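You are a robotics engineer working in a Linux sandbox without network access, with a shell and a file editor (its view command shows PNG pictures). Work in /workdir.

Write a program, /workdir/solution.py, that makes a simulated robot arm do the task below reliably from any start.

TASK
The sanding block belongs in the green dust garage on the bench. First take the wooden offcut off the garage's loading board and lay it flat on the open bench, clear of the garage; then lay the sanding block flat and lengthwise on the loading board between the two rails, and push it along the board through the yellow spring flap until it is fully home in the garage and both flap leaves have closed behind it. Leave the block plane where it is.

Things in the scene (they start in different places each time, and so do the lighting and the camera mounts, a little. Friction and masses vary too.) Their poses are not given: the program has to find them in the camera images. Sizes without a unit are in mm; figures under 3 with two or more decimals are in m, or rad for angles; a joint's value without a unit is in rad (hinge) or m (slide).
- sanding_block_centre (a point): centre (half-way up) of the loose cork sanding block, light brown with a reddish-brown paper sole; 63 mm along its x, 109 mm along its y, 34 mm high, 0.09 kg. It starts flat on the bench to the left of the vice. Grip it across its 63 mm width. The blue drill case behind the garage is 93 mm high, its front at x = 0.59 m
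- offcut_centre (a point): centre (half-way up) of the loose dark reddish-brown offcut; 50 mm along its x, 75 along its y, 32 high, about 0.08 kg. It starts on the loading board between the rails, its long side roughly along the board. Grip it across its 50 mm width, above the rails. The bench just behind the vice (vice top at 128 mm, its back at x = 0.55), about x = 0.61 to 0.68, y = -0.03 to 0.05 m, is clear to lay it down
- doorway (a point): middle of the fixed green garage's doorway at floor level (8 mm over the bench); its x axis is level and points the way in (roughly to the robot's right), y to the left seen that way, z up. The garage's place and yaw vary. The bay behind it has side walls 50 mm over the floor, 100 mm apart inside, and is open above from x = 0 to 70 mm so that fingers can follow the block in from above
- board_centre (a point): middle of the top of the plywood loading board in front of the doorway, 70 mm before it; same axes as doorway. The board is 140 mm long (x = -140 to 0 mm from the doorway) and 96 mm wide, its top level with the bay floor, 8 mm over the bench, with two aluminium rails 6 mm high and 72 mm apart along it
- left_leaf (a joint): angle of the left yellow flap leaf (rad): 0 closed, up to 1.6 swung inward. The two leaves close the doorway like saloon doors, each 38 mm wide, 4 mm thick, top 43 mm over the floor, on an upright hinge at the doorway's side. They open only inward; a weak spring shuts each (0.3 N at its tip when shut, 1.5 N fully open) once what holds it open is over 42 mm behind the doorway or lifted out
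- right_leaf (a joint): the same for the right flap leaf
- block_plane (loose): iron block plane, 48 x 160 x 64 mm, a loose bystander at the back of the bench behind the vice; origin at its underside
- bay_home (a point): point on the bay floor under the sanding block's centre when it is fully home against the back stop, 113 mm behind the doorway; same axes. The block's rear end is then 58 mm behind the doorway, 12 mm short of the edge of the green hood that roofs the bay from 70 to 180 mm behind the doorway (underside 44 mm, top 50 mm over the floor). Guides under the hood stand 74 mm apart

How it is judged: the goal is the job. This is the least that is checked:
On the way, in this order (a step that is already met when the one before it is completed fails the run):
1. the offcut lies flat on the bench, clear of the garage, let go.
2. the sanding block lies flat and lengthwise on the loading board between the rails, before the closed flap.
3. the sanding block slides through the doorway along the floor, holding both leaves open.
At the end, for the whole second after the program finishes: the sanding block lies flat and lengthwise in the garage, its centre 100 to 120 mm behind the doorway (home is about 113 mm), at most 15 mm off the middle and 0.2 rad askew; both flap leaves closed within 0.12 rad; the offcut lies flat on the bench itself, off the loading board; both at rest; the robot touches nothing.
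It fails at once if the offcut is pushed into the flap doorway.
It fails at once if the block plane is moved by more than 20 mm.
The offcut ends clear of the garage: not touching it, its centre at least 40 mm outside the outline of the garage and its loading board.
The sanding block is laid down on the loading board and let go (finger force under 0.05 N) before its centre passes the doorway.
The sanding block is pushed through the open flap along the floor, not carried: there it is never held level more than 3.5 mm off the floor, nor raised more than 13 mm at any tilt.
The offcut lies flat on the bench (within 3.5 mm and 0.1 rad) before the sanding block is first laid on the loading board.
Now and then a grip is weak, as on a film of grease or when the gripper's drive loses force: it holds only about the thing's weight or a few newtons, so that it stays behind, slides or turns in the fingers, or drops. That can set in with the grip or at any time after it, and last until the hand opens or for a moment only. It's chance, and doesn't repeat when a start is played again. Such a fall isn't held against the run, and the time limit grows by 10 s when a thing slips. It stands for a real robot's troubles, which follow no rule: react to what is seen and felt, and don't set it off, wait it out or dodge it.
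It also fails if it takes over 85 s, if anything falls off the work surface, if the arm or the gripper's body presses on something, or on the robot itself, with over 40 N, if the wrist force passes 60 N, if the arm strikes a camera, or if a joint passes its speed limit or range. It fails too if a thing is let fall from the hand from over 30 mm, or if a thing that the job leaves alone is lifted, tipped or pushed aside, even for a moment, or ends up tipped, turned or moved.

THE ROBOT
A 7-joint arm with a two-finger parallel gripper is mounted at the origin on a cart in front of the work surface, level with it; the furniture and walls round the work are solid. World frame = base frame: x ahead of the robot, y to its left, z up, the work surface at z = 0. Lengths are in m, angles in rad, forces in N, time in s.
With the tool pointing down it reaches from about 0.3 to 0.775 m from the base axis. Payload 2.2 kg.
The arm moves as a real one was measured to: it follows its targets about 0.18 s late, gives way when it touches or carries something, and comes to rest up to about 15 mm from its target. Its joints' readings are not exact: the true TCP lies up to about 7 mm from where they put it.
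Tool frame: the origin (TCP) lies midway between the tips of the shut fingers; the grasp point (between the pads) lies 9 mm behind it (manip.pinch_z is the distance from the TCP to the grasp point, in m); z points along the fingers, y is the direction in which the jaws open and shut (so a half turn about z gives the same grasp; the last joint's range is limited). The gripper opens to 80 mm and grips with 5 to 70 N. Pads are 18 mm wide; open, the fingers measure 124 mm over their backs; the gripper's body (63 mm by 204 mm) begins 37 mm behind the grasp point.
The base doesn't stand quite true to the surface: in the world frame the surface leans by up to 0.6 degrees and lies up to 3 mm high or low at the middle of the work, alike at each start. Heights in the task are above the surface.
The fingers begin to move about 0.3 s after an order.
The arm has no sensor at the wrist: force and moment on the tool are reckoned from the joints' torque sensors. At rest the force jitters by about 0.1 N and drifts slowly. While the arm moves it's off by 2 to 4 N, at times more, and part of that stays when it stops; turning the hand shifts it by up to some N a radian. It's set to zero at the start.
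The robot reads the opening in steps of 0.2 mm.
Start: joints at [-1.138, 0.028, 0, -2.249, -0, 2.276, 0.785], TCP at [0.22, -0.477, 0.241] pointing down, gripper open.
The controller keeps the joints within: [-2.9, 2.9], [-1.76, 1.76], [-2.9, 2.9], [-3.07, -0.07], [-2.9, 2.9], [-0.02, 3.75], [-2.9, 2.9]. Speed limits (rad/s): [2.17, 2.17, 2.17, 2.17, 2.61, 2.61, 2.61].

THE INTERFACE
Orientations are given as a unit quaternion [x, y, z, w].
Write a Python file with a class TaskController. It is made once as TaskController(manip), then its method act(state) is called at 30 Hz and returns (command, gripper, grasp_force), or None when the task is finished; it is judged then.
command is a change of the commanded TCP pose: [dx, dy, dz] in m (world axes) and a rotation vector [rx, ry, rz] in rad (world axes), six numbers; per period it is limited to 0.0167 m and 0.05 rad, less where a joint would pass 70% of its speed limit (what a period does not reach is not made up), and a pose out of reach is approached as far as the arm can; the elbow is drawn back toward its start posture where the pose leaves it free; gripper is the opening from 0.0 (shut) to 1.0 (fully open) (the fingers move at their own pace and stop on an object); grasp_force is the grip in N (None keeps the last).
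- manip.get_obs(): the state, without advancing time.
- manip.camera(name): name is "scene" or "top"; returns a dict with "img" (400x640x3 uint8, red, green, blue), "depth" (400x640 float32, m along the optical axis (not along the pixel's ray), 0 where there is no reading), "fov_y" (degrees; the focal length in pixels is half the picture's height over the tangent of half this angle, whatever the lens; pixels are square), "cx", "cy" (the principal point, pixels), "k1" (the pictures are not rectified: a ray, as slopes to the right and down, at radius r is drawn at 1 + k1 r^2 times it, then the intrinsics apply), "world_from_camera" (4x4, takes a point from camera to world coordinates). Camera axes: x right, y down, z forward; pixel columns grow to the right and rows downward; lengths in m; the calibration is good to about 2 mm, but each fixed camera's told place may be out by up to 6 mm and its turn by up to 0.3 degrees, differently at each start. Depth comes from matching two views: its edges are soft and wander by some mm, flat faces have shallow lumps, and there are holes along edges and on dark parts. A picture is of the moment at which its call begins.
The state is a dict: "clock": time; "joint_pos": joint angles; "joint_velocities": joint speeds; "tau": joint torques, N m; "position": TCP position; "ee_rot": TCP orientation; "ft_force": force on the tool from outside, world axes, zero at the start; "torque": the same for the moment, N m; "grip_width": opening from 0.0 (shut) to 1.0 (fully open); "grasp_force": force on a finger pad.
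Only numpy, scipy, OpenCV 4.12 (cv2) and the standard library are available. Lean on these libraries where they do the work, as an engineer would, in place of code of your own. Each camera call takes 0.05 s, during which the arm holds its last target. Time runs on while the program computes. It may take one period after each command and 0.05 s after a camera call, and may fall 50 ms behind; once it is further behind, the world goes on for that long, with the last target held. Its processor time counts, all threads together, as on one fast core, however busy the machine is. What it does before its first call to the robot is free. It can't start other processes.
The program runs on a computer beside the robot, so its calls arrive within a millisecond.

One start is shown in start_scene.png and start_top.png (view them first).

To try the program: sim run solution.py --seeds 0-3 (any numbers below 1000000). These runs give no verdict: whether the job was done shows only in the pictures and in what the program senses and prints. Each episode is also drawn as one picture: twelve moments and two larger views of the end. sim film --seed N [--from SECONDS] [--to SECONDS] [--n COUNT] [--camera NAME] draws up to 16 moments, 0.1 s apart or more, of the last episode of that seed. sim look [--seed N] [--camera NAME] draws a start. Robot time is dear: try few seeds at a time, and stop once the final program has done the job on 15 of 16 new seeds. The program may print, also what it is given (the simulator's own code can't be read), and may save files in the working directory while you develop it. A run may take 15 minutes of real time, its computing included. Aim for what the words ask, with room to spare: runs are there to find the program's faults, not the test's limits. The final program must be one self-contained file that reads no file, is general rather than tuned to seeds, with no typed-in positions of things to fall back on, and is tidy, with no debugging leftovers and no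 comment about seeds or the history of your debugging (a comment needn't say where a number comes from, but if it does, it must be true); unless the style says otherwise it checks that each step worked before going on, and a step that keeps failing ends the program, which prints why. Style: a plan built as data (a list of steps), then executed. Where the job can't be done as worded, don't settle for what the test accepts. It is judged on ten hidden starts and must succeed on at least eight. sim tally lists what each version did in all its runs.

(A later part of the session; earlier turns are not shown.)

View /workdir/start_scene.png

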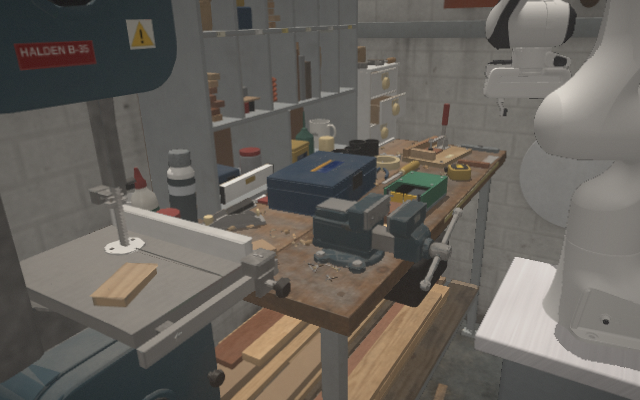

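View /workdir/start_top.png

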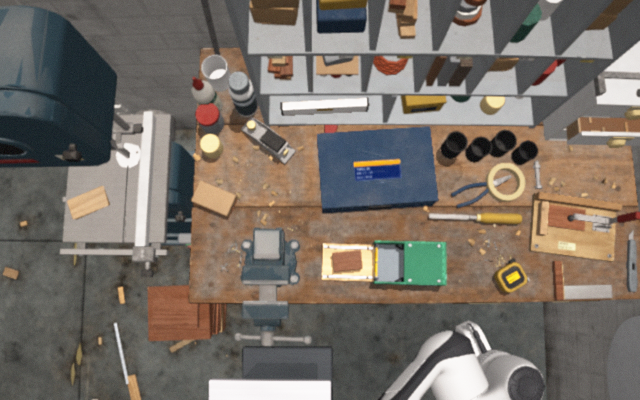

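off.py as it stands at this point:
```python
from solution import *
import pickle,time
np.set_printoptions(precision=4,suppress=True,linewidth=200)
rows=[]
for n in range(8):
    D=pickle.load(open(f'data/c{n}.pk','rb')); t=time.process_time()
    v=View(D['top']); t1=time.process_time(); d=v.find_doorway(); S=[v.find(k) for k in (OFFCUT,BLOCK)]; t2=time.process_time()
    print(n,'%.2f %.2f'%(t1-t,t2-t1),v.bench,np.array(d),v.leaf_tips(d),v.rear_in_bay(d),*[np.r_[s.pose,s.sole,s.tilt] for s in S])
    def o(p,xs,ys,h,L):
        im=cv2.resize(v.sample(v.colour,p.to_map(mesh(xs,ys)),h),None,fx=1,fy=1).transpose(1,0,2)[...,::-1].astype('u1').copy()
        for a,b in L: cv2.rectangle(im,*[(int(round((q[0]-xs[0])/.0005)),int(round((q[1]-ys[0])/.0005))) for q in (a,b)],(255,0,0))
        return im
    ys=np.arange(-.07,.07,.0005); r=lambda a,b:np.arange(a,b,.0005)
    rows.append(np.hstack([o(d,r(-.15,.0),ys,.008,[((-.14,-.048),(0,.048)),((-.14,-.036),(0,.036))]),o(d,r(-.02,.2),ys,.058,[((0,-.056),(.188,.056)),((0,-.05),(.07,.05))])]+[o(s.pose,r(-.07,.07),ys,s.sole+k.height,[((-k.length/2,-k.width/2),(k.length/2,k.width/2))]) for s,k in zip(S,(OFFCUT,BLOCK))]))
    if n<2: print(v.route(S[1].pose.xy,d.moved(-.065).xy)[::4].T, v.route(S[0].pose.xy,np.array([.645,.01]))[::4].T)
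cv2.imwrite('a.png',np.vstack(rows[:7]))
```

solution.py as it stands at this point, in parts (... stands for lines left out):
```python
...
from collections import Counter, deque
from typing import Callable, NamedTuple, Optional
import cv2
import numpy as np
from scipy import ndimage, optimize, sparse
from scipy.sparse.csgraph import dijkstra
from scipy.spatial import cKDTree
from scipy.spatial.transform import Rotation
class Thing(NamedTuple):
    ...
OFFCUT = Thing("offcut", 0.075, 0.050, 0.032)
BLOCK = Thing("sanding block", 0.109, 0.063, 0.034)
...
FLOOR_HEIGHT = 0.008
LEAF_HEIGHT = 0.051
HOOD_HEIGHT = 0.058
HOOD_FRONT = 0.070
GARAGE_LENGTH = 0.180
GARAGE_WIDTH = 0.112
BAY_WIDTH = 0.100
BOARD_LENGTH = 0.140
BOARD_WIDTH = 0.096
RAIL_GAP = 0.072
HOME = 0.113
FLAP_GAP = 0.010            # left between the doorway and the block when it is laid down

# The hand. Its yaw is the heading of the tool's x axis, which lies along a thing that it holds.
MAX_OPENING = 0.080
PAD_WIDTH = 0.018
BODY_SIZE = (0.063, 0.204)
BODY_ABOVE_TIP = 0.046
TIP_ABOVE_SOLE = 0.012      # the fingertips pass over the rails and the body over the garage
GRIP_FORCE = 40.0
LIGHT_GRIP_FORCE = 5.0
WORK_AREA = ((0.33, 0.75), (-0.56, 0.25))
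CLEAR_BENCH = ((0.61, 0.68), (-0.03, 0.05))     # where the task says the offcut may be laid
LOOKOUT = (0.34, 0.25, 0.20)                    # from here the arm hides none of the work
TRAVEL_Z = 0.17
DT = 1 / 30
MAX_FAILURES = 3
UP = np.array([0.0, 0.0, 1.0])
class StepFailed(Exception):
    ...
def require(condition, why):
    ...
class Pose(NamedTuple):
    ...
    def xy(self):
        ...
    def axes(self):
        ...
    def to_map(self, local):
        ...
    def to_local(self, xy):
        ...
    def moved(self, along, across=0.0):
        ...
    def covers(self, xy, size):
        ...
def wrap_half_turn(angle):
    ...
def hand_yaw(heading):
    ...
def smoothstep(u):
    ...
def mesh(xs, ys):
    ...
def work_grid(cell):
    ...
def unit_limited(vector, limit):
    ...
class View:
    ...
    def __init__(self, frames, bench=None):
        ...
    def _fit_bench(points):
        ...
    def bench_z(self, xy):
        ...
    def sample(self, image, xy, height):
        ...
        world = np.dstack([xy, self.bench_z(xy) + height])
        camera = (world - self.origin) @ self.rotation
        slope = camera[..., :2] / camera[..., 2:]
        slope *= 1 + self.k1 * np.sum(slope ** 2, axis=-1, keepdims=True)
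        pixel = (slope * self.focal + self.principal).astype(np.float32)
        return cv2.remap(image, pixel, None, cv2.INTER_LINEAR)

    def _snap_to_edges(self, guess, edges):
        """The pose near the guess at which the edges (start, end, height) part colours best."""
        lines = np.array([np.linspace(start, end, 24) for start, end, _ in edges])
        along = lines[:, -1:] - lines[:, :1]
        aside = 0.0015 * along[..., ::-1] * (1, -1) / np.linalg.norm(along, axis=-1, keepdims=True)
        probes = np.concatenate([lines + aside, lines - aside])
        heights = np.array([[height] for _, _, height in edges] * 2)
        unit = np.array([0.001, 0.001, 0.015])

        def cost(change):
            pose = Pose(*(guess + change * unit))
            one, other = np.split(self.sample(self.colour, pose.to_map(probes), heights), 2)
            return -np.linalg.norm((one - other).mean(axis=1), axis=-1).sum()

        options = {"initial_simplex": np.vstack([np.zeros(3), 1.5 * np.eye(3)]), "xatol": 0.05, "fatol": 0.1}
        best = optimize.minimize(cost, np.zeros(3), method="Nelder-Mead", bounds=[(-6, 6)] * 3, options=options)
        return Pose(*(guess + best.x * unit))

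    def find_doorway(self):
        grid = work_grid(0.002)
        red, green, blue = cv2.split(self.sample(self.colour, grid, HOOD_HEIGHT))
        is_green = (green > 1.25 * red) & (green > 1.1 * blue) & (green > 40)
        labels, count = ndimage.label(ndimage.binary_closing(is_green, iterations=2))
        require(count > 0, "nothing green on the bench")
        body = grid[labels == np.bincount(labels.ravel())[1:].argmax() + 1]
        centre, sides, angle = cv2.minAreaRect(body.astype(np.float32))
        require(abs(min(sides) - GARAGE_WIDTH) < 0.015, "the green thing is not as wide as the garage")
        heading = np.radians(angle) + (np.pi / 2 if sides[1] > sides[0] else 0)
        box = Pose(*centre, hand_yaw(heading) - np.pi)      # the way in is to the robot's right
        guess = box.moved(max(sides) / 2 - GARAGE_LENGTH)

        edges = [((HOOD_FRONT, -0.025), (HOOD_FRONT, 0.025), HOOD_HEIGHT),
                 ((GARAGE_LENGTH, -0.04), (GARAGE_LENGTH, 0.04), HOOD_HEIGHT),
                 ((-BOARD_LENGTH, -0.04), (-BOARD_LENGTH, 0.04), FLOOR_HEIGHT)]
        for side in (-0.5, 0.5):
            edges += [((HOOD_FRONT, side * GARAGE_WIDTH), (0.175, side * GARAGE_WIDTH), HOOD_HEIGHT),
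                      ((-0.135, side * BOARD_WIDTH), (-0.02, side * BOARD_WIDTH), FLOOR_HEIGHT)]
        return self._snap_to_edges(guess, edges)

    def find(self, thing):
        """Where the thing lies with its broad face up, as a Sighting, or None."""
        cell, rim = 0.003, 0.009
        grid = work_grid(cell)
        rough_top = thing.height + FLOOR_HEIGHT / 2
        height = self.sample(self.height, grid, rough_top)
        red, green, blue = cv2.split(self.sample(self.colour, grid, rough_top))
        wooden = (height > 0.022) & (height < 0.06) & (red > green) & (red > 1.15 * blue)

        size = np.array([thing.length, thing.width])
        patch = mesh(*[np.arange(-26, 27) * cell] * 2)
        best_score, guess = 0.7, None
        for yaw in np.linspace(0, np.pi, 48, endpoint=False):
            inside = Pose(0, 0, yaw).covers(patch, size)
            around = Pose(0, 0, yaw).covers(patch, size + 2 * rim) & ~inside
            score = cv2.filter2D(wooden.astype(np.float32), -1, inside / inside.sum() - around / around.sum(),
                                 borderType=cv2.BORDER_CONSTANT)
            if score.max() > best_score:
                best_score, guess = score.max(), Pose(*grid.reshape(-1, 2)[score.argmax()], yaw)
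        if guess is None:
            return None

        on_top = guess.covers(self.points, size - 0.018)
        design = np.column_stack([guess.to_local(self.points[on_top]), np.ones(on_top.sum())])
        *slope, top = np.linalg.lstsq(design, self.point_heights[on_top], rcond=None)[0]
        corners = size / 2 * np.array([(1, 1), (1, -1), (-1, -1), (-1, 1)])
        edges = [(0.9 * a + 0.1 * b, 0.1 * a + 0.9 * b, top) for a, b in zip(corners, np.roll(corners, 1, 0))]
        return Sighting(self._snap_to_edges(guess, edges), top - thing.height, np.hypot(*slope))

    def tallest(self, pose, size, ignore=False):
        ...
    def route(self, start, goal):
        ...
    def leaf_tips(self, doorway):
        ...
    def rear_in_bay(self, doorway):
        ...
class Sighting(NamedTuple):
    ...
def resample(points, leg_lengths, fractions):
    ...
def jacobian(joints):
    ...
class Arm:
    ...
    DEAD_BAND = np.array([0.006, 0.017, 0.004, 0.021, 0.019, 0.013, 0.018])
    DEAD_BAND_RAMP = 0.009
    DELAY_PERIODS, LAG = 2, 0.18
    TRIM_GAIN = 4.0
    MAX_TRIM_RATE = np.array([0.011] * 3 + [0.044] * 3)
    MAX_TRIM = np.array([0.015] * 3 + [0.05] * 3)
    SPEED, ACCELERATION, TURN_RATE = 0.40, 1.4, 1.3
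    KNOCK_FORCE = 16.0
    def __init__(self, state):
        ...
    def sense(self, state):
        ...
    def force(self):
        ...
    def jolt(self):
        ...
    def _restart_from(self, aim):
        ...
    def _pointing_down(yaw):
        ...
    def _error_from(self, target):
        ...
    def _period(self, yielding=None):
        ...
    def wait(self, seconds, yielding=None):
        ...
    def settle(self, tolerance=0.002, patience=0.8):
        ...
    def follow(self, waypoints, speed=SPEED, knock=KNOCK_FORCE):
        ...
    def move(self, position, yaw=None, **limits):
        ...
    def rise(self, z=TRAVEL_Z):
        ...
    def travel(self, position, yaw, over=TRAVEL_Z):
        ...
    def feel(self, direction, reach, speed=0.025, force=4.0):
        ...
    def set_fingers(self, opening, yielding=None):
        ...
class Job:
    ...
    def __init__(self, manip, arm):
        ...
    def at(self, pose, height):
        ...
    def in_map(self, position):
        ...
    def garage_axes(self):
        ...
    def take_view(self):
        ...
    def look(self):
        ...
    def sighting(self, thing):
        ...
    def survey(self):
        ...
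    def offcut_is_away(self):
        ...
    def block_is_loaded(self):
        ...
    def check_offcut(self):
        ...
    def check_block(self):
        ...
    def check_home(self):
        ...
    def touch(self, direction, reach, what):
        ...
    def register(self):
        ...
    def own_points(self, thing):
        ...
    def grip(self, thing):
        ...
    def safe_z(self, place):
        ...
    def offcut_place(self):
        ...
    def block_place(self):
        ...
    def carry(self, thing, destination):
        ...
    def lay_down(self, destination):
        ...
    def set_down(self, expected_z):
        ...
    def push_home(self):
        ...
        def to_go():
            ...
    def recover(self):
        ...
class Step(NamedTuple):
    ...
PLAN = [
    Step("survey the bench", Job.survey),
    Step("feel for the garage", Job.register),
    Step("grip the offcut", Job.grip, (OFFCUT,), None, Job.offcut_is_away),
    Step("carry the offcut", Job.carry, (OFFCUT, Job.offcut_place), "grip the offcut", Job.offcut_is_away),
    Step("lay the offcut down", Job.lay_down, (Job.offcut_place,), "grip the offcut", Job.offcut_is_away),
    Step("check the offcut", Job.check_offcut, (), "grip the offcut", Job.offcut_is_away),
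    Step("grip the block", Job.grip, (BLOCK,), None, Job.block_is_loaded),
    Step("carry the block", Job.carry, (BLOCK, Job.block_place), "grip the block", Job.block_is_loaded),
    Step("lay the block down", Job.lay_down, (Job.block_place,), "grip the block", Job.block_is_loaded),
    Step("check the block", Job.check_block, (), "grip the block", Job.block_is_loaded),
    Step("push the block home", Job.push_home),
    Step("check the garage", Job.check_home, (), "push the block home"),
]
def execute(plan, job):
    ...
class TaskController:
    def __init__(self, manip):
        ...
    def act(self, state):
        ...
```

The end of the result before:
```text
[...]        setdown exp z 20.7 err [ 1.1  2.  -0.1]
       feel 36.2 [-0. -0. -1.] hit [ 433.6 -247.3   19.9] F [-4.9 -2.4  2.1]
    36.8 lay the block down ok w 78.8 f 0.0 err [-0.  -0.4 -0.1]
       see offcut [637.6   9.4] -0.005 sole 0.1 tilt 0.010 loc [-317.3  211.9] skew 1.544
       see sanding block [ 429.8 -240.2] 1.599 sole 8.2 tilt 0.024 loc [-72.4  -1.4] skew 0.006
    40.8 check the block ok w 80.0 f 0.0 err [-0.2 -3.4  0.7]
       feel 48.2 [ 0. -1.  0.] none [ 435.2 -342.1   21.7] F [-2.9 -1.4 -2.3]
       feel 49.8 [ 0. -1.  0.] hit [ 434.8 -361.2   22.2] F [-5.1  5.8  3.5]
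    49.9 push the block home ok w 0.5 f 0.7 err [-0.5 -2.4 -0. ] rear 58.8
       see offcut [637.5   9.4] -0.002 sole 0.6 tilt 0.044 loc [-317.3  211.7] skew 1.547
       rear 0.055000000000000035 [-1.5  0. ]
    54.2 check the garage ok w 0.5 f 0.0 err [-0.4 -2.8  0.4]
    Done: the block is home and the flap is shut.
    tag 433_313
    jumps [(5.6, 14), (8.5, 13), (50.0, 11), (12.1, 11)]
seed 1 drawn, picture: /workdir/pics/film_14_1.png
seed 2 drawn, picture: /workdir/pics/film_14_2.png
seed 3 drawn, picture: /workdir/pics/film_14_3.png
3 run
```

```bash
cd /workdir; python3 - <<'E'
s=open('solution.py').read()
def R(a,b):
    global s
    assert a in s,a
    s=s.replace(a,b)
R('''    def _snap_to_edges(self, guess, edges):
        """The pose near the guess at which the edges (start, end, height) part colours best."""''','''    def _snap_to_edges(self, image, guess, edges):
        """The pose near the guess at which the edges (start, end, height) show most contrast."""''')
R("np.split(self.sample(self.colour, pose.to_map(probes), heights), 2)","np.split(np.atleast_3d(self.sample(image, pose.to_map(probes), heights)), 2)")
R("return self._snap_to_edges(guess, edges)","return self._snap_to_edges(self.colour, guess, edges)")
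R("""        return Sighting(self._snap_to_edges(guess, edges), top""","""        # Side faces, shadows and bench all count alike as "not the top", so only its outline shows.
        face = self.sample(self.colour, guess.to_map(mesh(*np.outer(size, np.linspace(-0.3, 0.3, 9)))), top)
        unlike_top = np.minimum(np.linalg.norm(self.colour - np.median(face, axis=(0, 1)), axis=-1), 45)
        return Sighting(self._snap_to_edges(unlike_top, guess, edges), top""")
R("FLAP_GAP = 0.010","FLAP_GAP = 0.008")
open('solution.py','w').write(s)
E
python3 off.py | grep -v '^ *\[' | cut -c95-; cat solution.py tail.py > dev.py; sim run dev.py --seeds 10-15 | grep -v -e 'feel [0-9]' -e survey
```

```text
9 -0.2261  1.4343  0.0086  0.0408] [0.5966 0.1429 1.5808 0.001  0.0316]
5 -0.237   1.3154  0.0071  0.0573] [0.5192 0.1554 1.3083 0.0004 0.0507]
1 -0.2581  1.808   0.0075  0.0327] [0.6481 0.1597 1.7167 0.0007 0.0495]
-0.1674  1.6444  0.0066  0.0117] [ 0.5581  0.1544  1.5963 -0.001   0.0544]
4 -0.2499  1.4748  0.0074  0.0165] [ 0.5909  0.1473  1.7756 -0.0005  0.0286]
-0.1757  1.3576  0.0064  0.0402] [ 0.4716  0.1565  1.3514 -0.0002  0.0595]
-0.2178  1.3689  0.0094  0.0615] [0.618  0.1534 1.5522 0.0002 0.0152]
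-0.1793  1.6322  0.008   0.0854] [ 0.6127  0.153   1.4936 -0.0001  0.0233]
seed 10: ran (56.53 s, 1.57 s of it while the program computed)
  peaks (forces smoothed over 0.04 s; joint_speed as a share of its limit): {'wrist_N': 9.64, 'joint_speed': 0.49}
  printed:
       see offcut [ 462.3 -239.9] 1.567 sole 6.1 tilt 0.055
       see sanding block [541.5 159.2] 1.518 sole 1.3 tilt 0.023
    13.0 feel for the garage ok w 0.5 f 0.0 err [-5.3 -5.8 -0.1] m2a [ 2.2 -6.8  8.5] [  458.6  -307.1 -1655.3]
    16.6 grip the offcut ok w 49.7 f 39.6 err [ 1.  -0.7 -0.2] off 0.0
    20.3 carry the offcut ok w 49.7 f 39.6 err [-0.7 -3.7 16.1]
       setdown exp z 12.9 err [0.9 0.3 0.8]
    22.8 lay the offcut down ok w 78.8 f 0.0 err [ 0.2 -0.2 -0.1]
       see offcut [649.1   8.8] 3.127 sole -0.5 tilt 0.015 loc [-330.8  163.2] skew -1.501
       see sanding block [544.2 159.1] 1.435 sole 1.3 tilt 0.064 loc [-471.7   46. ] skew -0.051
    26.7 check the offcut ok w 80.0 f 0.0 err [ 0.2 -2.6  0.7]
    30.8 grip the block ok w 62.6 f 39.9 err [1.4 0.7 0.7] off 0.0
    34.4 carry the block ok w 62.6 f 39.9 err [-0.6 11.5 18.4]
       setdown exp z 22.0 err [ 1.   2.2 -0.6]
    37.5 lay the block down ok w 78.8 f 0.0 err [-0.7 -0.2 -0.3]
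       see offcut [649.2   8.8] 3.126 sole -0.8 tilt 0.032 loc [-330.8  163.3] skew -1.502
       see sanding block [ 463.5 -238.8] 1.516 sole 7.1 tilt 0.036 loc [-68.4  -0.9] skew 0.030
    41.6 check the block ok w 80.0 f 0.0 err [-0.1 -3.4  0.7]
    50.6 push the block home ok w 0.5 f 0.4 err [-0.1 -2.5 -0.4] rear 58.8
       see offcut [648.9   8.8] 3.127 sole 0.2 tilt 0.037 loc [-330.8  163. ] skew -1.501
       rear 0.053500000000000034 [0. 0.]
    54.9 check the garage ok w 0.5 f 0.0 err [-0.  -2.8  0.7]
    Done: the block is home and the flap is shut.
    tag 459_307
    jumps [(5.8, 10), (50.6, 10), (50.6, 9), (5.8, 8)]
seed 11: ran (57.37 s, 1.63 s of it while the program computed)
  peaks (forces smoothed over 0.04 s; joint_speed as a share of its limit): {'wrist_N': 11.33, 'joint_speed': 0.51}
  printed:
       see offcut [ 439.3 -208.4] 1.355 sole 9.5 tilt 0.054
       see sanding block [631.2 146.2] 1.551 sole -1.6 tilt 0.062
    13.7 feel for the garage ok w 0.5 f 0.0 err [-3.8 -7.9 -0.1] m2a [10.1 -4.  -1.6] [  426.1  -287.7 -1684.8]
    17.1 grip the offcut ok w 49.5 f 40.0 err [ 1.5 -1.  -0.2] off 0.0
    20.4 carry the offcut ok w 49.5 f 40.0 err [ 0.3 -3.8 16.4]
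       setdown exp z 9.6 err [ 1.3 -0.3  1.2]
    23.9 lay the offcut down ok w 78.8 f 0.0 err [-0.3 -0.3 -0.1]
       see offcut [642.  10.] 3.100 sole 1.9 tilt 0.047 loc [-320.3  180.6] skew -1.498
       see sanding block [631.1 145.7] 1.574 sole -1.4 tilt 0.058 loc [-453.9  154.3] skew 0.117
    27.9 check the offcut ok w 80.0 f 0.0 err [ 0.5 -2.6  0.5]
    32.3 grip the block ok w 62.6 f 39.9 err [0.6 0.2 0.9] off 0.0
    35.9 carry the block ok w 62.6 f 39.9 err [ 3.4 10.8 23.5]
       setdown exp z 21.0 err [1.2 3.7 1. ]
    38.4 lay the block down ok w 78.8 f 0.0 err [ 0.5 -0.6  0.1]
       see offcut [648.    9.9] -0.025 sole 2.1 tilt 0.061 loc [-320.9  186.6] skew -1.481
       see sanding block [ 438.  -212.2] 1.431 sole 9.7 tilt 0.022 loc [-76.4   3.2] skew -0.026
    42.4 check the block ok w 80.0 f 0.0 err [-0.  -3.5  0.7]
    51.5 push the block home ok w 0.5 f 0.3 err [-0.7 -2.3  0.2] rear 58.8
       see offcut [648.  10.] -0.024 sole 2.1 tilt 0.071 loc [-321.   186.5] skew -1.480
       rear 0.054500000000000035 [0. 0.]
    55.8 check the garage ok w 0.5 f 0.0 err [-0.2 -2.8  0.6]
    Done: the block is home and the flap is shut.
    tag 426_288
    jumps [(51.5, 12), (51.5, 12), (12.9, 11), (50.8, 11)]
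seed 12: ran (55.04 s, 1.57 s of it while the program computed)
  peaks (forces smoothed over 0.04 s; joint_speed as a share of its limit): {'wrist_N': 8.88, 'joint_speed': 0.49}
  printed:
       see offcut [ 440.9 -172.9] 1.366 sole 8.4 tilt 0.065
       see sanding block [629.  158.6] 1.598 sole 0.4 tilt 0.030
    12.9 feel for the garage ok w 0.5 f 0.0 err [-3.7 -7.7 -1.6] m2a [ 2.6 -8.5  5.7] [  437.7  -249.4 -1648.9]
    16.8 grip the offcut ok w 49.5 f 40.0 err [ 0.7 -0.4 -0.7] off 0.0
    20.1 carry the offcut ok w 49.5 f 40.0 err [ 0.1 -3.7 17. ]
       setdown exp z 12.4 err [ 1.1 -0.   0.9]
    22.8 lay the offcut down ok w 78.8 f 0.0 err [ 0.4 -0.2 -0.3]
       see offcut [646.8   9.3] 0.029 sole -0.4 tilt 0.031 loc [-274.2  188.3] skew -1.463
       see sanding block [629.  158.6] 1.595 sole 0.5 tilt 0.016 loc [-421.6  158.9] skew 0.102
    26.7 check the offcut ok w 80.0 f 0.0 err [ 0.2 -2.7  0.7]
    30.9 grip the block ok w 62.6 f 40.0 err [0.7 0.3 1.4] off 0.0
    34.3 carry the block ok w 62.6 f 39.9 err [ 3.4  7.6 26.5]
       setdown exp z 21.3 err [0.3 1.2 0.6]
    36.8 lay the block down ok w 78.8 f 0.0 err [ 0.2 -0.3 -0.1]
       see offcut [647.    5.8] -0.006 sole -0.4 tilt 0.018 loc [-270.7  188.8] skew -1.499
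       see sanding block [ 446.4 -184.9] 1.501 sole 9.0 tilt 0.034 loc [-65.    3.6] skew 0.008
    40.6 check the block ok w 80.0 f 0.0 err [-0.  -3.7  0.5]
    49.3 push the block home ok w 0.5 f 0.2 err [-0.5 -2.4 -0.1] rear 58.8
       see offcut [646.8   9.3] 0.029 sole -0.7 tilt 0.033 loc [-274.2  188.3] skew -1.464
       rear 0.056500000000000036 [0. 0.]
    53.4 check the garage ok w 0.5 f 0.0 err [-0.2 -3.1  0.7]
    Done: the block is home and the flap is shut.
    tag 438_249
    jumps [(5.9, 12), (5.9, 10), (5.8, 9), (5.8, 9)]
seed 13: ran (56.26 s, 1.59 s of it while the program computed)
  peaks (forces smoothed over 0.04 s; joint_speed as a share of its limit): {'wrist_N': 10.83, 'joint_speed': 0.49}
  printed:
       see offcut [ 467.  -172.5] 1.347 sole 9.2 tilt 0.077
       see sanding block [636.1 157.4] 1.817 sole 1.7 tilt 0.035
    13.5 feel for the garage ok w 0.5 f 0.0 err [-3.6 -6.9 -0.2] m2a [-1.2 -6.3  0.5] [  459.7  -258.7 -1628.1]
    17.0 grip the offcut ok w 49.5 f 40.0 err [ 1.  -0.6 -0.4] off 0.0
    20.3 carry the offcut ok w 49.5 f 39.9 err [-0.3 -3.8 16.9]
       setdown exp z 11.2 err [1.5 0.1 1. ]
    22.9 lay the offcut down ok w 78.8 f 0.0 err [ 0.1 -0.2 -0.4]
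       see offcut [646.5   9.7] -0.008 sole 0.9 tilt 0.037 loc [-278.7  171.1] skew -1.521
       see sanding block [635.9 157.4] 1.820 sole 1.6 tilt 0.040 loc [-425.5  152.1] skew 0.306
    26.8 check the offcut ok w 80.0 f 0.0 err [ 0.2 -2.6  0.7]
    31.2 grip the block ok w 62.6 f 39.9 err [0.3 0.1 1.1] off 0.0
    34.6 carry the block ok w 62.6 f 40.0 err [ 1.6  8.1 23.4]
       setdown exp z 20.9 err [0.6 1.7 0.2]
    37.8 lay the block down ok w 78.8 f 0.0 err [ 0.5  0.8 -0.1]
       see offcut [647.2   9.8] -0.006 sole 1.0 tilt 0.017 loc [-278.8  171.8] skew -1.519
       see sanding block [ 465.9 -190.6] 1.507 sole 9.5 tilt 0.037 loc [-68.4   2.2] skew -0.007
    41.6 check the block ok w 80.0 f 0.0 err [-0.  -3.7  0.6]
    50.5 push the block home ok w 0.5 f 0.3 err [-0.5 -2.3  0.2] rear 58.7
       see offcut [646.8   9.9] -0.002 sole 1.1 tilt 0.017 loc [-278.8  171.3] skew -1.516
       rear 0.056000000000000036 [0. 0.]
    54.6 check the garage ok w 0.5 f 0.0 err [-0.2 -3.   0.6]
    Done: the block is home and the flap is shut.
    tag 460_259
    jumps [(6.0, 13), (50.5, 13), (49.8, 12), (50.5, 11)]
seed 14: ran (57.14 s, 1.57 s of it while the program computed)
  peaks (forces smoothed over 0.04 s; joint_speed as a share of its limit): {'wrist_N': 11.88, 'joint_speed': 0.48}
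  printed:
       see offcut [ 447.8 -226.1] 1.734 sole 8.1 tilt 0.060
       see sanding block [547.  158.6] 1.211 sole 0.9 tilt 0.039
    13.6 feel for the garage ok w 0.5 f 0.0 err [-2.  -6.8  0.7] m2a [ 3.2 -9.7  4. ] [  454.   -292.5 -1480. ]
    16.9 grip the offcut ok w 49.5 f 40.0 err [ 1.6 -1.  -0. ] off 0.0
    20.9 carry the offcut ok w 49.5 f 40.0 err [-0.8 -3.3 18. ]
       setdown exp z 10.7 err [0.9 0.2 0.7]
    24.1 lay the offcut down ok w 78.8 f 0.0 err [ 0.4 -0.4 -0. ]
       see offcut [643.    8.3] -0.009 sole 0.7 tilt 0.035 loc [-282.4  215.5] skew 1.471
       see sanding block [546.9 158.7] 1.208 sole 1.0 tilt 0.052 loc [-440.9  133.4] skew -0.453
    28.0 check the offcut ok w 80.0 f 0.0 err [ 0.2 -2.7  0.7]
    32.1 grip the block ok w 62.6 f 39.9 err [1.5 0.5 0.8] off 0.0
    35.6 carry the block ok w 62.6 f 39.9 err [ 0.9 11.  19.2]
       setdown exp z 21.2 err [ 1.3  4.4 -0.6]
    38.2 lay the block down ok w 78.8 f 0.0 err [-0.1  0.3 -0.2]
       see offcut [643.   11.7] 0.004 sole 0.5 tilt 0.030 loc [-285.8  215.8] skew 1.484
       see sanding block [ 449.1 -222.2] 1.681 sole 8.4 tilt 0.017 loc [-70.4   1.5] skew 0.020
    42.1 check the block ok w 80.0 f 0.0 err [-0.2 -3.6  0.7]
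    51.2 push the block home ok w 0.5 f 1.0 err [-0.5 -2.5 -0.1] rear 58.8
       see offcut [643.1   8.3] -0.009 sole 0.2 tilt 0.034 loc [-282.4  215.6] skew 1.471
       rear 0.053500000000000034 [0. 0.]
    55.5 check the garage ok w 0.5 f 0.0 err [-0.2 -3.1  0.6]
    Done: the block is home and the flap is shut.
    tag 454_292
    jumps [(5.7, 30), (5.8, 24), (11.1, 12), (51.3, 11)]
seed 15: ran (55.49 s, 1.56 s of it while the program computed)
  peaks (forces smoothed over 0.04 s; joint_speed as a share of its limit): {'wrist_N': 12.02, 'joint_speed': 0.48}
  printed:
       see offcut [ 453.8 -191.8] 1.420 sole 7.0 tilt 0.008
       see sanding block [543.5 158.6] 1.844 sole 0.2 tilt 0.007
    12.9 feel for the garage ok w 0.5 f 0.0 err [-4.3 -6.9 -0.7] m2a [ 3.3 -7.5 -0.1] [  450.   -260.3 -1675.2]
    16.8 grip the offcut ok w 49.5 f 40.0 err [ 0.6 -0.5 -0.7] off 0.0
    20.2 carry the offcut ok w 49.5 f 40.0 err [ 0.2 -3.6 17.6]
       setdown exp z 11.0 err [1.1 0.1 0.9]
    22.9 lay the offcut down ok w 78.8 f 0.0 err [ 0.4 -0.3 -0.3]
       see offcut [644.4  10.1] -0.015 sole -0.5 tilt 0.093 loc [-289.2  165.2] skew -1.482
       see sanding block [543.5 158.8] 1.846 sole 0.2 tilt 0.045 loc [-426.5   49.4] skew 0.379
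    26.9 check the offcut ok w 80.0 f 0.0 err [ 0.2 -2.7  0.7]
    30.9 grip the block ok w 62.6 f 40.0 err [1.4 0.6 0.5] off 0.0
    34.4 carry the block ok w 62.6 f 40.0 err [ 2.7  7.8 23.3]
       setdown exp z 21.3 err [ 0.5  1.5 -0.5]
    36.9 lay the block down ok w 78.8 f 0.0 err [-0.1 -0.8 -0.1]
       see offcut [644.4  10. ] -0.016 sole -0.4 tilt 0.041 loc [-289.1  165.2] skew -1.482
       see sanding block [ 458.7 -196.4] 1.462 sole 7.1 tilt 0.008 loc [-64.4   2.1] skew -0.005
    40.8 check the block ok w 80.0 f 0.0 err [ 0.  -3.5  0.6]
    49.7 push the block home ok w 0.5 f 0.4 err [-0.6 -2.3 -0.1] rear 58.9
       see offcut [644.4  10. ] -0.018 sole -0.5 tilt 0.047 loc [-289.1  165.2] skew -1.485
       rear 0.055500000000000035 [0. 0.]
    53.9 check the garage ok w 0.5 f 0.0 err [-0.2 -3.1  0.7]
    Done: the block is home and the flap is shut.
    tag 450_260
    jumps [(5.5, 13), (5.8, 13), (49.7, 13), (48.9, 13)]
seed 10 drawn, picture: /workdir/pics/film_20_10.png
seed 11 drawn, picture: /workdir/pics/film_20_11.png
seed 12 drawn, picture: /workdir/pics/film_20_12.png
seed 13 drawn, picture: /workdir/pics/film_20_13.png
seed 14 drawn, picture: /workdir/pics/film_20_14.png
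seed 15 drawn, picture: /workdir/pics/film_20_15.png
6 run
```

```bash
cd /workdir; python3 - <<'E'
s=open('solution.py').read()
def R(a,b):
    global s
    assert a in s,a
    s=s.replace(a,b)
a=s.index("    def _snap_to_edges"); b=s.index("        options = {")
s=s[:a]+'''    def _snap_to_edges(self, image, guess, edges, reach):
        """The pose near the guess with most contrast across the edges (start, end, height),
        judged up to `reach` to either side of them."""
        lines = np.array([np.linspace(start, end, 20) for start, end, _ in edges])
        along = lines[:, -1:] - lines[:, :1]
        normal = along[..., ::-1] * (1, -1) / np.linalg.norm(along, axis=-1, keepdims=True)
        probes = np.concatenate([np.hstack([lines + side * share * reach * normal for share in (0.3, 0.65, 1)])
                                 for side in (1, -1)])
        heights = np.array([[height] for _, _, height in edges] * 2)
        unit = np.array([0.001, 0.001, 0.015])

        def cost(change):
            pose = Pose(*(guess + change * unit))
            one, other = np.split(np.atleast_3d(self.sample(image, pose.to_map(probes), heights)), 2)
            return -np.linalg.norm((one - other).mean(axis=1), axis=-1).sum()

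'''+s[b:]
R("(self.colour, guess, edges)","(self.colour, guess, edges, 0.002)")
R("(unlike_top, guess, edges)","(unlike_top, guess, edges, 0.005)")
R('"xatol": 0.05, "fatol": 0.1','"xatol": 0.05, "fatol": 0.02')
R("""        unlike_top = np.minimum(np.linalg.norm(self.colour - np.median(face, axis=(0, 1)), axis=-1), 45)""","""        unlike_top = 50 * np.tanh(np.linalg.norm(self.colour - np.median(face, axis=(0, 1)), axis=-1) / 50)""")
open('solution.py','w').write(s)
E
python3 off.py | grep -v '^ *\[' | cut -c38-; cat > off2.py <<'E'
from solution import *
import pickle
np.set_printoptions(precision=4,suppress=True,linewidth=200)
rows=[]
for c,t in ((2,'446_321'),(3,'442_246'),(1,'443_300'),(0,'433_313')):
    v=View(pickle.load(open(f'data/c{c}.pk','rb'))['top']); d=v.find_doorway(); V=pickle.load(open(f'logs/{t}.pk','rb'))[1]
    row=[]
    for col,h in V:
        v.colour=col.astype('f4'); v.height=h.astype('f4')
        import solution; v.point_heights=v.sample(v.height,v.points[:32000,None],.04)[:,0]; v.points=v.points[:32000]
        try: print([np.r_[s.pose,d.to_local(s.pose.xy),wrap_half_turn(s.pose.yaw-d.yaw)] for s in (v.find(OFFCUT),v.find(BLOCK)) if s])
        except Exception as e: print(e)
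    for k,h,xs in ((2,.042,np.arange(-.15,.01,.00025)),(3,.042,np.arange(-.02,.1,.00025))):
        v.colour=V[k][0].astype('f4'); ys=np.arange(-.06,.06,.00025)
        im=v.sample(v.colour,d.to_map(mesh(xs,ys)),h).transpose(1,0,2)[...,::-1].astype('u1').copy()
        for y in (-.0315,.0315): im[int((y+.06)/.00025),::4]=(255,0,0)
        row.append(im)
    rows.append(np.hstack(row))
cv2.imwrite('b.png',np.vstack(rows))
E
python3 off2.py
```

View /workdir/b.png

View /workdir/a.png

```text
 [ 0.4329 -0.3126 -1.5489] [-0.0025 -0.003 ] None [ 0.4307 -0.2263  1.4683  0.0086  0.0408] [0.6003 0.1469 1.581  0.001  0.0316]
 [ 0.4426 -0.3002 -1.6704] [-0.001  -0.0005] None [ 0.4496 -0.2361  1.3211  0.0071  0.0573] [0.5172 0.1593 1.2989 0.0004 0.0507]
 [ 0.4457 -0.3212 -1.5328] [-0.0005 -0.0015] None [ 0.4432 -0.2582  1.7885  0.0075  0.0327] [0.652  0.1573 1.7317 0.0007 0.0495]
 [ 0.4416 -0.2463 -1.4607] [-0.002 -0.002] None [ 0.4305 -0.1679  1.6347  0.0066  0.0117] [ 0.5612  0.1579  1.5818 -0.001   0.0544]
 [ 0.4474 -0.3022 -1.5954] [-0.003 -0.002] None [ 0.4473 -0.2498  1.4865  0.0074  0.0165] [ 0.5907  0.1508  1.8509 -0.0005  0.0286]
 [ 0.4529 -0.2645 -1.6212] [-0.0035 -0.003 ] None [ 0.4568 -0.1758  1.3546  0.0064  0.0402] [ 0.47    0.16    1.3562 -0.0002  0.0595]
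 [ 0.4521 -0.2846 -1.6743] [-0.003 -0.002] None [ 0.4574 -0.2182  1.359   0.0094  0.0615] [0.6231 0.1569 1.5737 0.0002 0.0152]
 [ 0.4517 -0.258  -1.6331] [-0.0035 -0.003 ] None [ 0.458  -0.1797  1.6294  0.008   0.0854] [ 0.6143  0.156   1.4033 -0.0001  0.0233]
[array([ 0.4446, -0.2625,  1.7946, -0.0587,  0.0011,  0.1859]), array([ 0.6517,  0.157 ,  1.7209, -0.47  ,  0.2241,  0.1122])]
[array([ 0.6482,  0.0076, -0.006 , -0.3209,  0.2148,  1.5268]), array([ 0.652 ,  0.1573,  1.7275, -0.4703,  0.2243,  0.1187])]
[array([ 0.6482,  0.0075, -0.0057, -0.3209,  0.2149,  1.5272]), array([ 0.4474, -0.26  ,  1.6334, -0.0611,  0.0041,  0.0246])]
[array([ 0.6482,  0.0076, -0.0066, -0.3209,  0.2149,  1.5262])]
[array([ 0.4317, -0.1712,  1.6466, -0.0757, -0.0016, -0.0343]), array([ 0.564 ,  0.163 ,  1.4808, -0.3934,  0.1666, -0.2001])]
[array([ 0.6452,  0.0091,  3.1349, -0.2315,  0.2305,  1.454 ]), array([ 0.564 ,  0.163 ,  1.4808, -0.3934,  0.1666, -0.2001])]
[array([ 0.645 ,  0.0091,  3.1348, -0.2315,  0.2302,  1.4538]), array([ 0.4376, -0.1839,  1.6793, -0.0625,  0.0029, -0.0016])]
[array([ 0.6444,  0.0092,  3.1353, -0.2316,  0.2297,  1.4544])]
[array([ 0.4517, -0.2384,  1.3242, -0.0624,  0.0029, -0.147 ]), array([ 0.5182,  0.1577,  1.3088, -0.4631,  0.0297, -0.1625])]
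[array([ 0.6465,  0.0094,  0.0089, -0.3283,  0.1721, -1.4623]), array([ 0.5192,  0.16  ,  1.2844, -0.4655,  0.0305, -0.1868])]
[array([ 0.6465,  0.0094,  0.0108, -0.3283,  0.1721, -1.4604]), array([ 0.4535, -0.2343,  1.502 , -0.0667,  0.0043,  0.0308])]
[array([ 0.6466,  0.0092,  0.0103, -0.3281,  0.1722, -1.4609])]
[array([ 0.4317, -0.2294,  1.4663, -0.0832,  0.0007, -0.1264]), array([ 0.603 ,  0.148 ,  1.5625, -0.4568,  0.1802, -0.0303])]
[array([ 0.6445,  0.0111, -0.0009, -0.3189,  0.2187,  1.548 ]), array([ 0.603 ,  0.148 ,  1.5699, -0.4568,  0.1802, -0.0229])]
[array([ 0.6445,  0.011 , -0.0006, -0.3189,  0.2187,  1.5482]), array([ 0.434 , -0.2476,  1.599 , -0.0649,  0.0025,  0.0062])]
[array([ 0.6445,  0.0109, -0.0011, -0.3188,  0.2187,  1.5478])]
```

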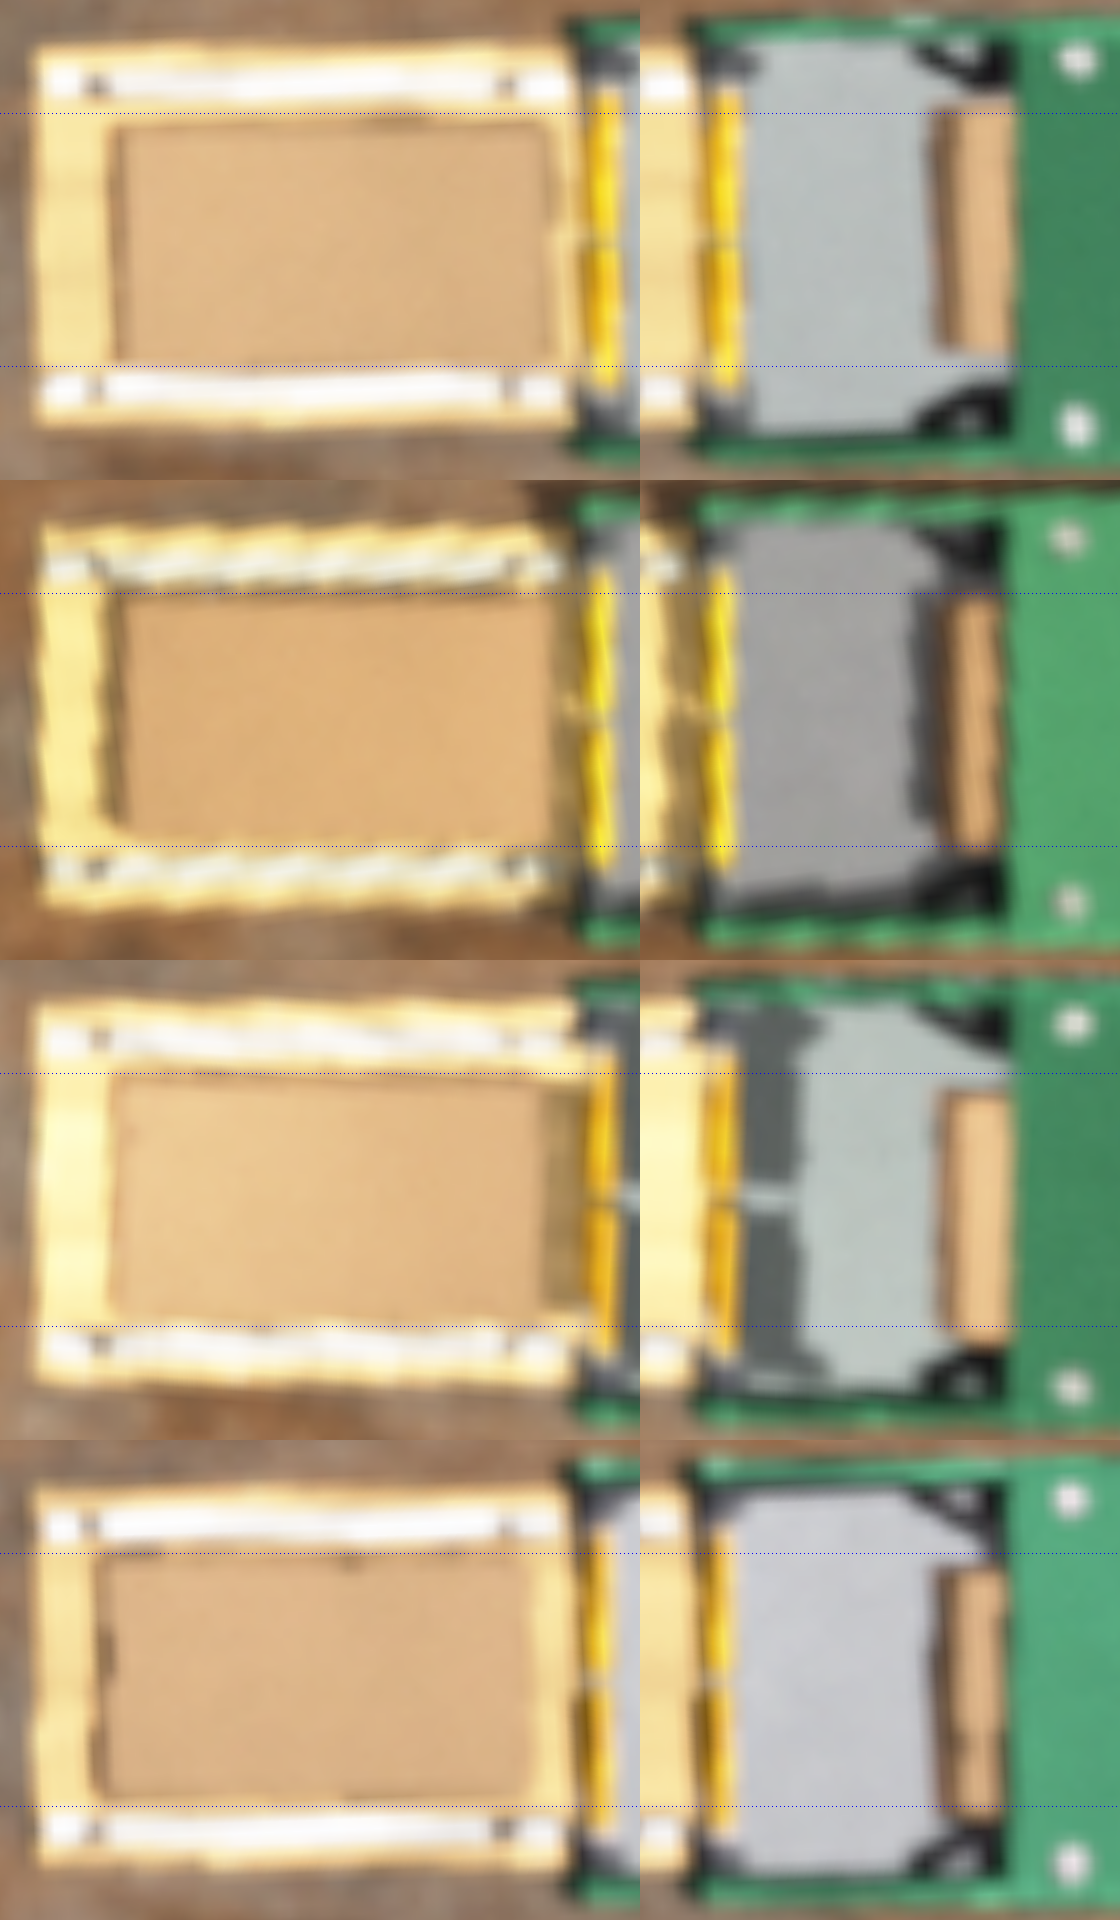

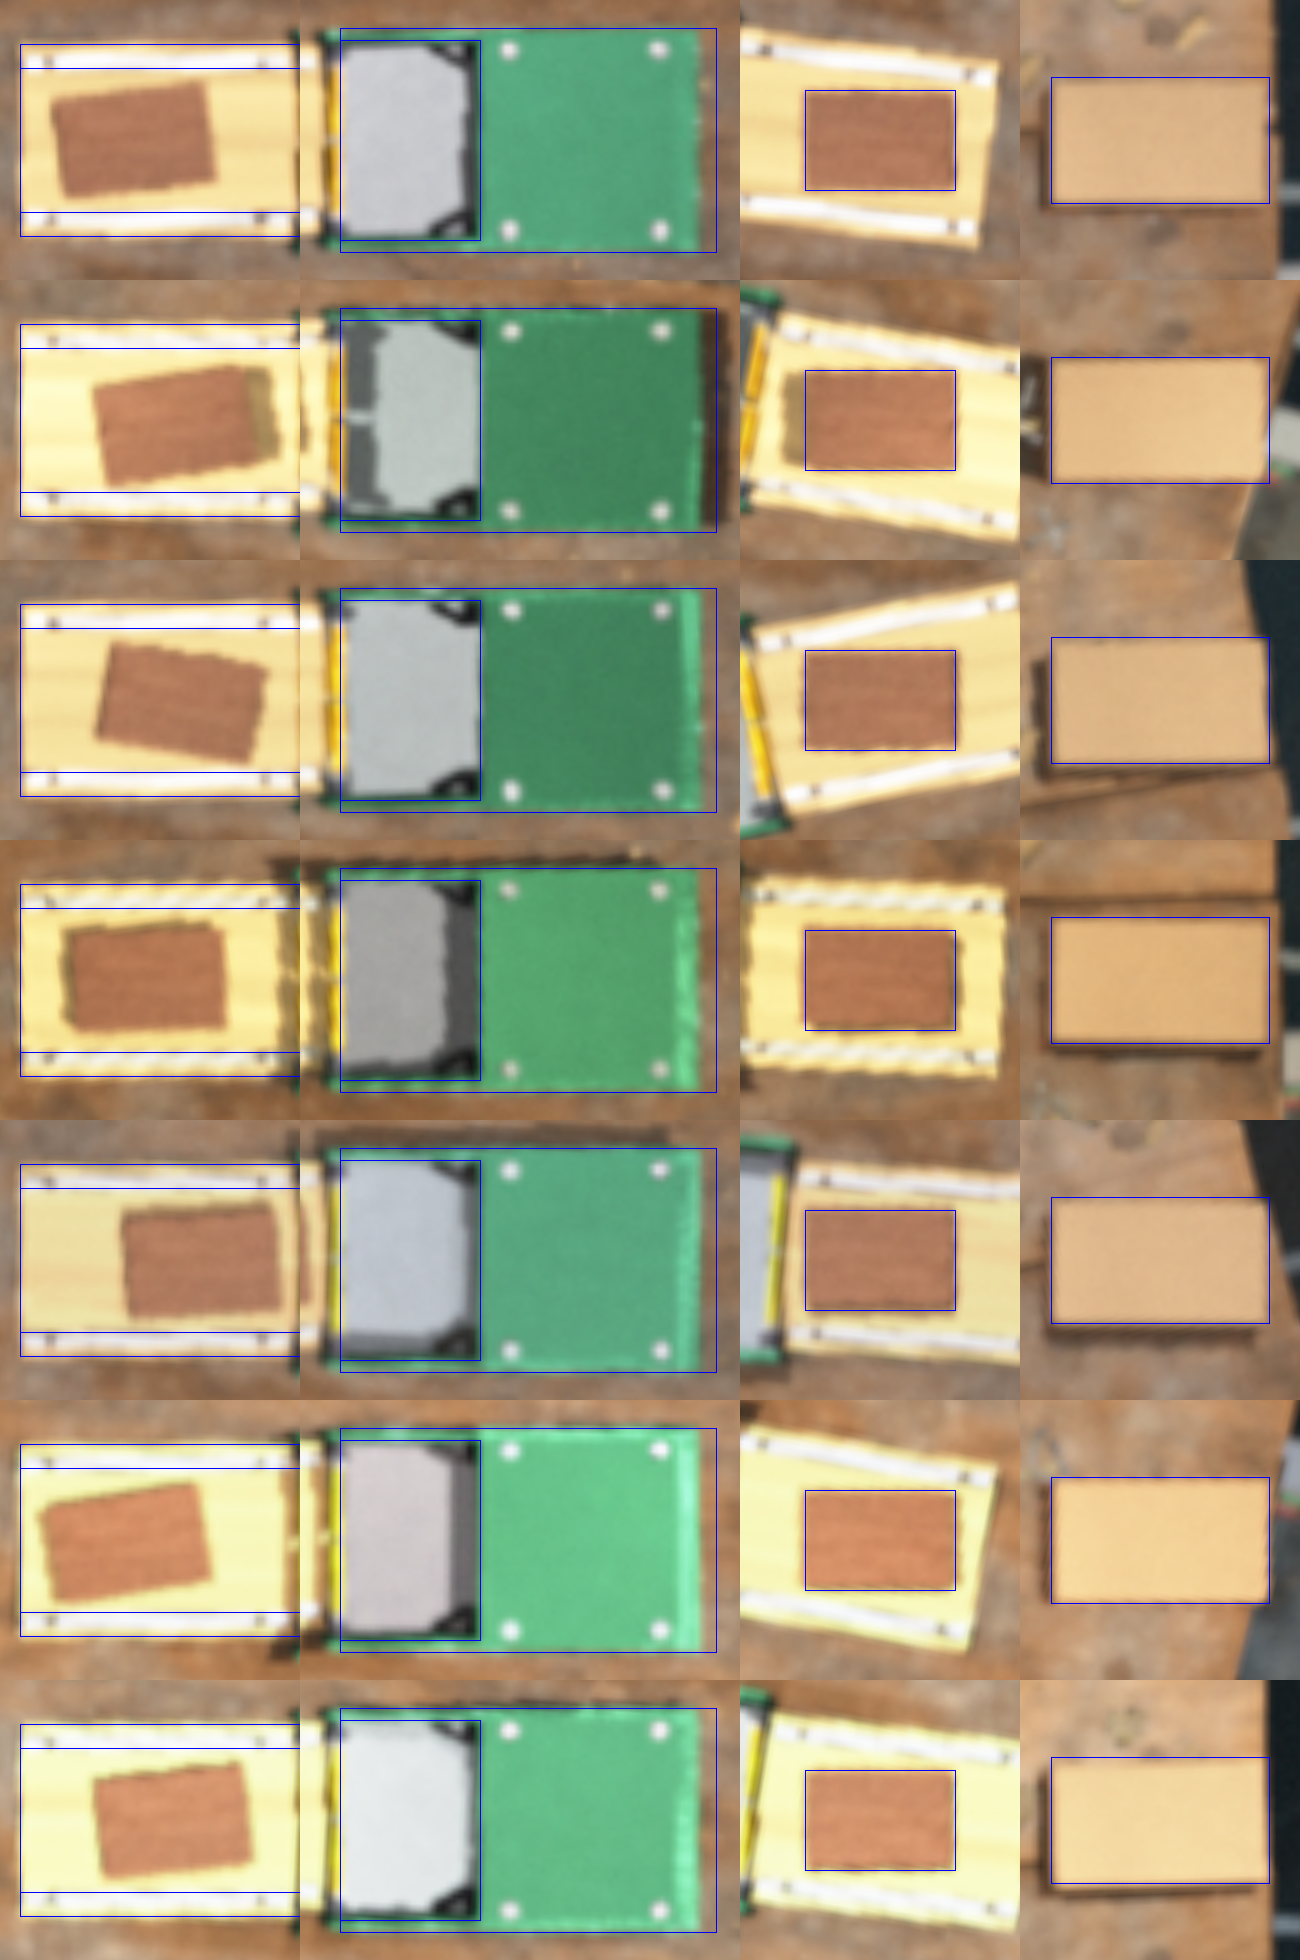

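```bash
cd /workdir; sed -i 's/import solution; v.point_heights.*/v.points=v.points[:len(v.points)\/\/100*100]; v.point_heights=v.sample(v.height,v.points.reshape(-1,100,2),.04).ravel()/' off2.py; python3 off2.py
python3 - <<'E'
import pickle,numpy as np,glob
for f in sorted(glob.glob('logs/*.pk')):
    L,V=pickle.load(open(f,'rb'))
    m=(abs(L[:,14]-.0626)<.001)&(L[:,15]>30); t=L[m]
    m2=(abs(L[:,14]-.0495)<.001)&(L[:,15]>30); t2=L[m2]
    print(f,'max z block %.0f offcut %.0f'%(t[:,7].max()*1e3,t2[:,7].max()*1e3),'lay z block %.1f'%(t[-1,7]*1e3),'min pad',t[:,15].min().round(1))
E
```

```text
[array([ 0.4432, -0.2582,  1.7776, -0.0631, -0.0001,  0.1688]), array([ 0.6517,  0.1569,  1.7255, -0.47  ,  0.224 ,  0.1167])]
[array([ 0.6482,  0.0076, -0.0056, -0.3209,  0.2149,  1.5272]), array([ 0.6518,  0.1572,  1.7236, -0.4703,  0.2241,  0.1148])]
[array([ 0.6482,  0.0075, -0.0064, -0.3208,  0.2148,  1.5264]), array([ 0.4439, -0.2591,  1.608 , -0.0622,  0.0006, -0.0007])]
[array([ 0.6482,  0.0077,  0.0007, -0.321 ,  0.2149,  1.5336])]
[array([ 0.4306, -0.1678,  1.637 , -0.0792, -0.0023, -0.0439]), array([ 0.5611,  0.1577,  1.58  , -0.3884,  0.1631, -0.1009])]
[array([ 0.6453,  0.009 ,  3.1399, -0.2314,  0.2305,  1.459 ]), array([ 0.5612,  0.1577,  1.5796, -0.3884,  0.1633, -0.1013])]
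[array([ 0.6445,  0.0089,  3.1347, -0.2314,  0.2297,  1.4537]), array([ 0.4368, -0.1823,  1.6814, -0.0641,  0.0023,  0.0004])]
[array([ 0.6446,  0.0094,  3.1125, -0.2318,  0.2299,  1.4315])]
[array([ 0.4495, -0.2362,  1.3213, -0.0643,  0.0005, -0.15  ]), array([ 0.5171,  0.1591,  1.2939, -0.4644,  0.0284, -0.1773])]
[array([ 0.6465,  0.0094,  0.017 , -0.3283,  0.1721, -1.4542]), array([ 0.5171,  0.1593,  1.3003, -0.4646,  0.0285, -0.1709])]
[array([ 0.6464,  0.0094,  0.0184, -0.3283,  0.172 , -1.4528]), array([ 0.4496, -0.2312,  1.4854, -0.0694,  0.0002,  0.0142])]
[array([ 0.6466,  0.0093,  0.0162, -0.3282,  0.1723, -1.4551])]
[array([ 0.4307, -0.2263,  1.4682, -0.0864, -0.0003, -0.1245]), array([ 0.6004,  0.147 ,  1.5809, -0.4558,  0.1776, -0.0118])]
[array([ 0.645 ,  0.0111, -0.0009, -0.3189,  0.2192,  1.5479]), array([ 0.6005,  0.147 ,  1.5793, -0.4558,  0.1777, -0.0134])]
[array([ 0.645 ,  0.011 , -0.001 , -0.3189,  0.2192,  1.5479]), array([ 0.4314, -0.2438,  1.6082, -0.0688,  0.    ,  0.0155])]
[array([ 0.6446,  0.011 , -0.0006, -0.3189,  0.2187,  1.5482])]
logs/426_288.pk max z block 142 offcut 100 lay z block 20.0 min pad 39.8
logs/433_313.pk max z block 142 offcut 87 lay z block 20.0 min pad 39.9
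logs/438_249.pk max z block 148 offcut 102 lay z block 23.7 min pad 39.9
logs/442_246.pk max z block 145 offcut 108 lay z block 22.8 min pad 39.9
logs/443_300.pk max z block 123 offcut 103 lay z block 23.2 min pad 39.8
logs/446_321.pk max z block 153 offcut 136 lay z block 23.1 min pad 39.8
logs/450_260.pk max z block 145 offcut 102 lay z block 22.1 min pad 39.9
logs/454_292.pk max z block 127 offcut 130 lay z block 22.6 min pad 39.8
logs/459_307.pk max z block 145 offcut 122 lay z block 26.0 min pad 39.9
logs/460_259.pk max z block 149 offcut 102 lay z block 30.1 min pad 39.9
```

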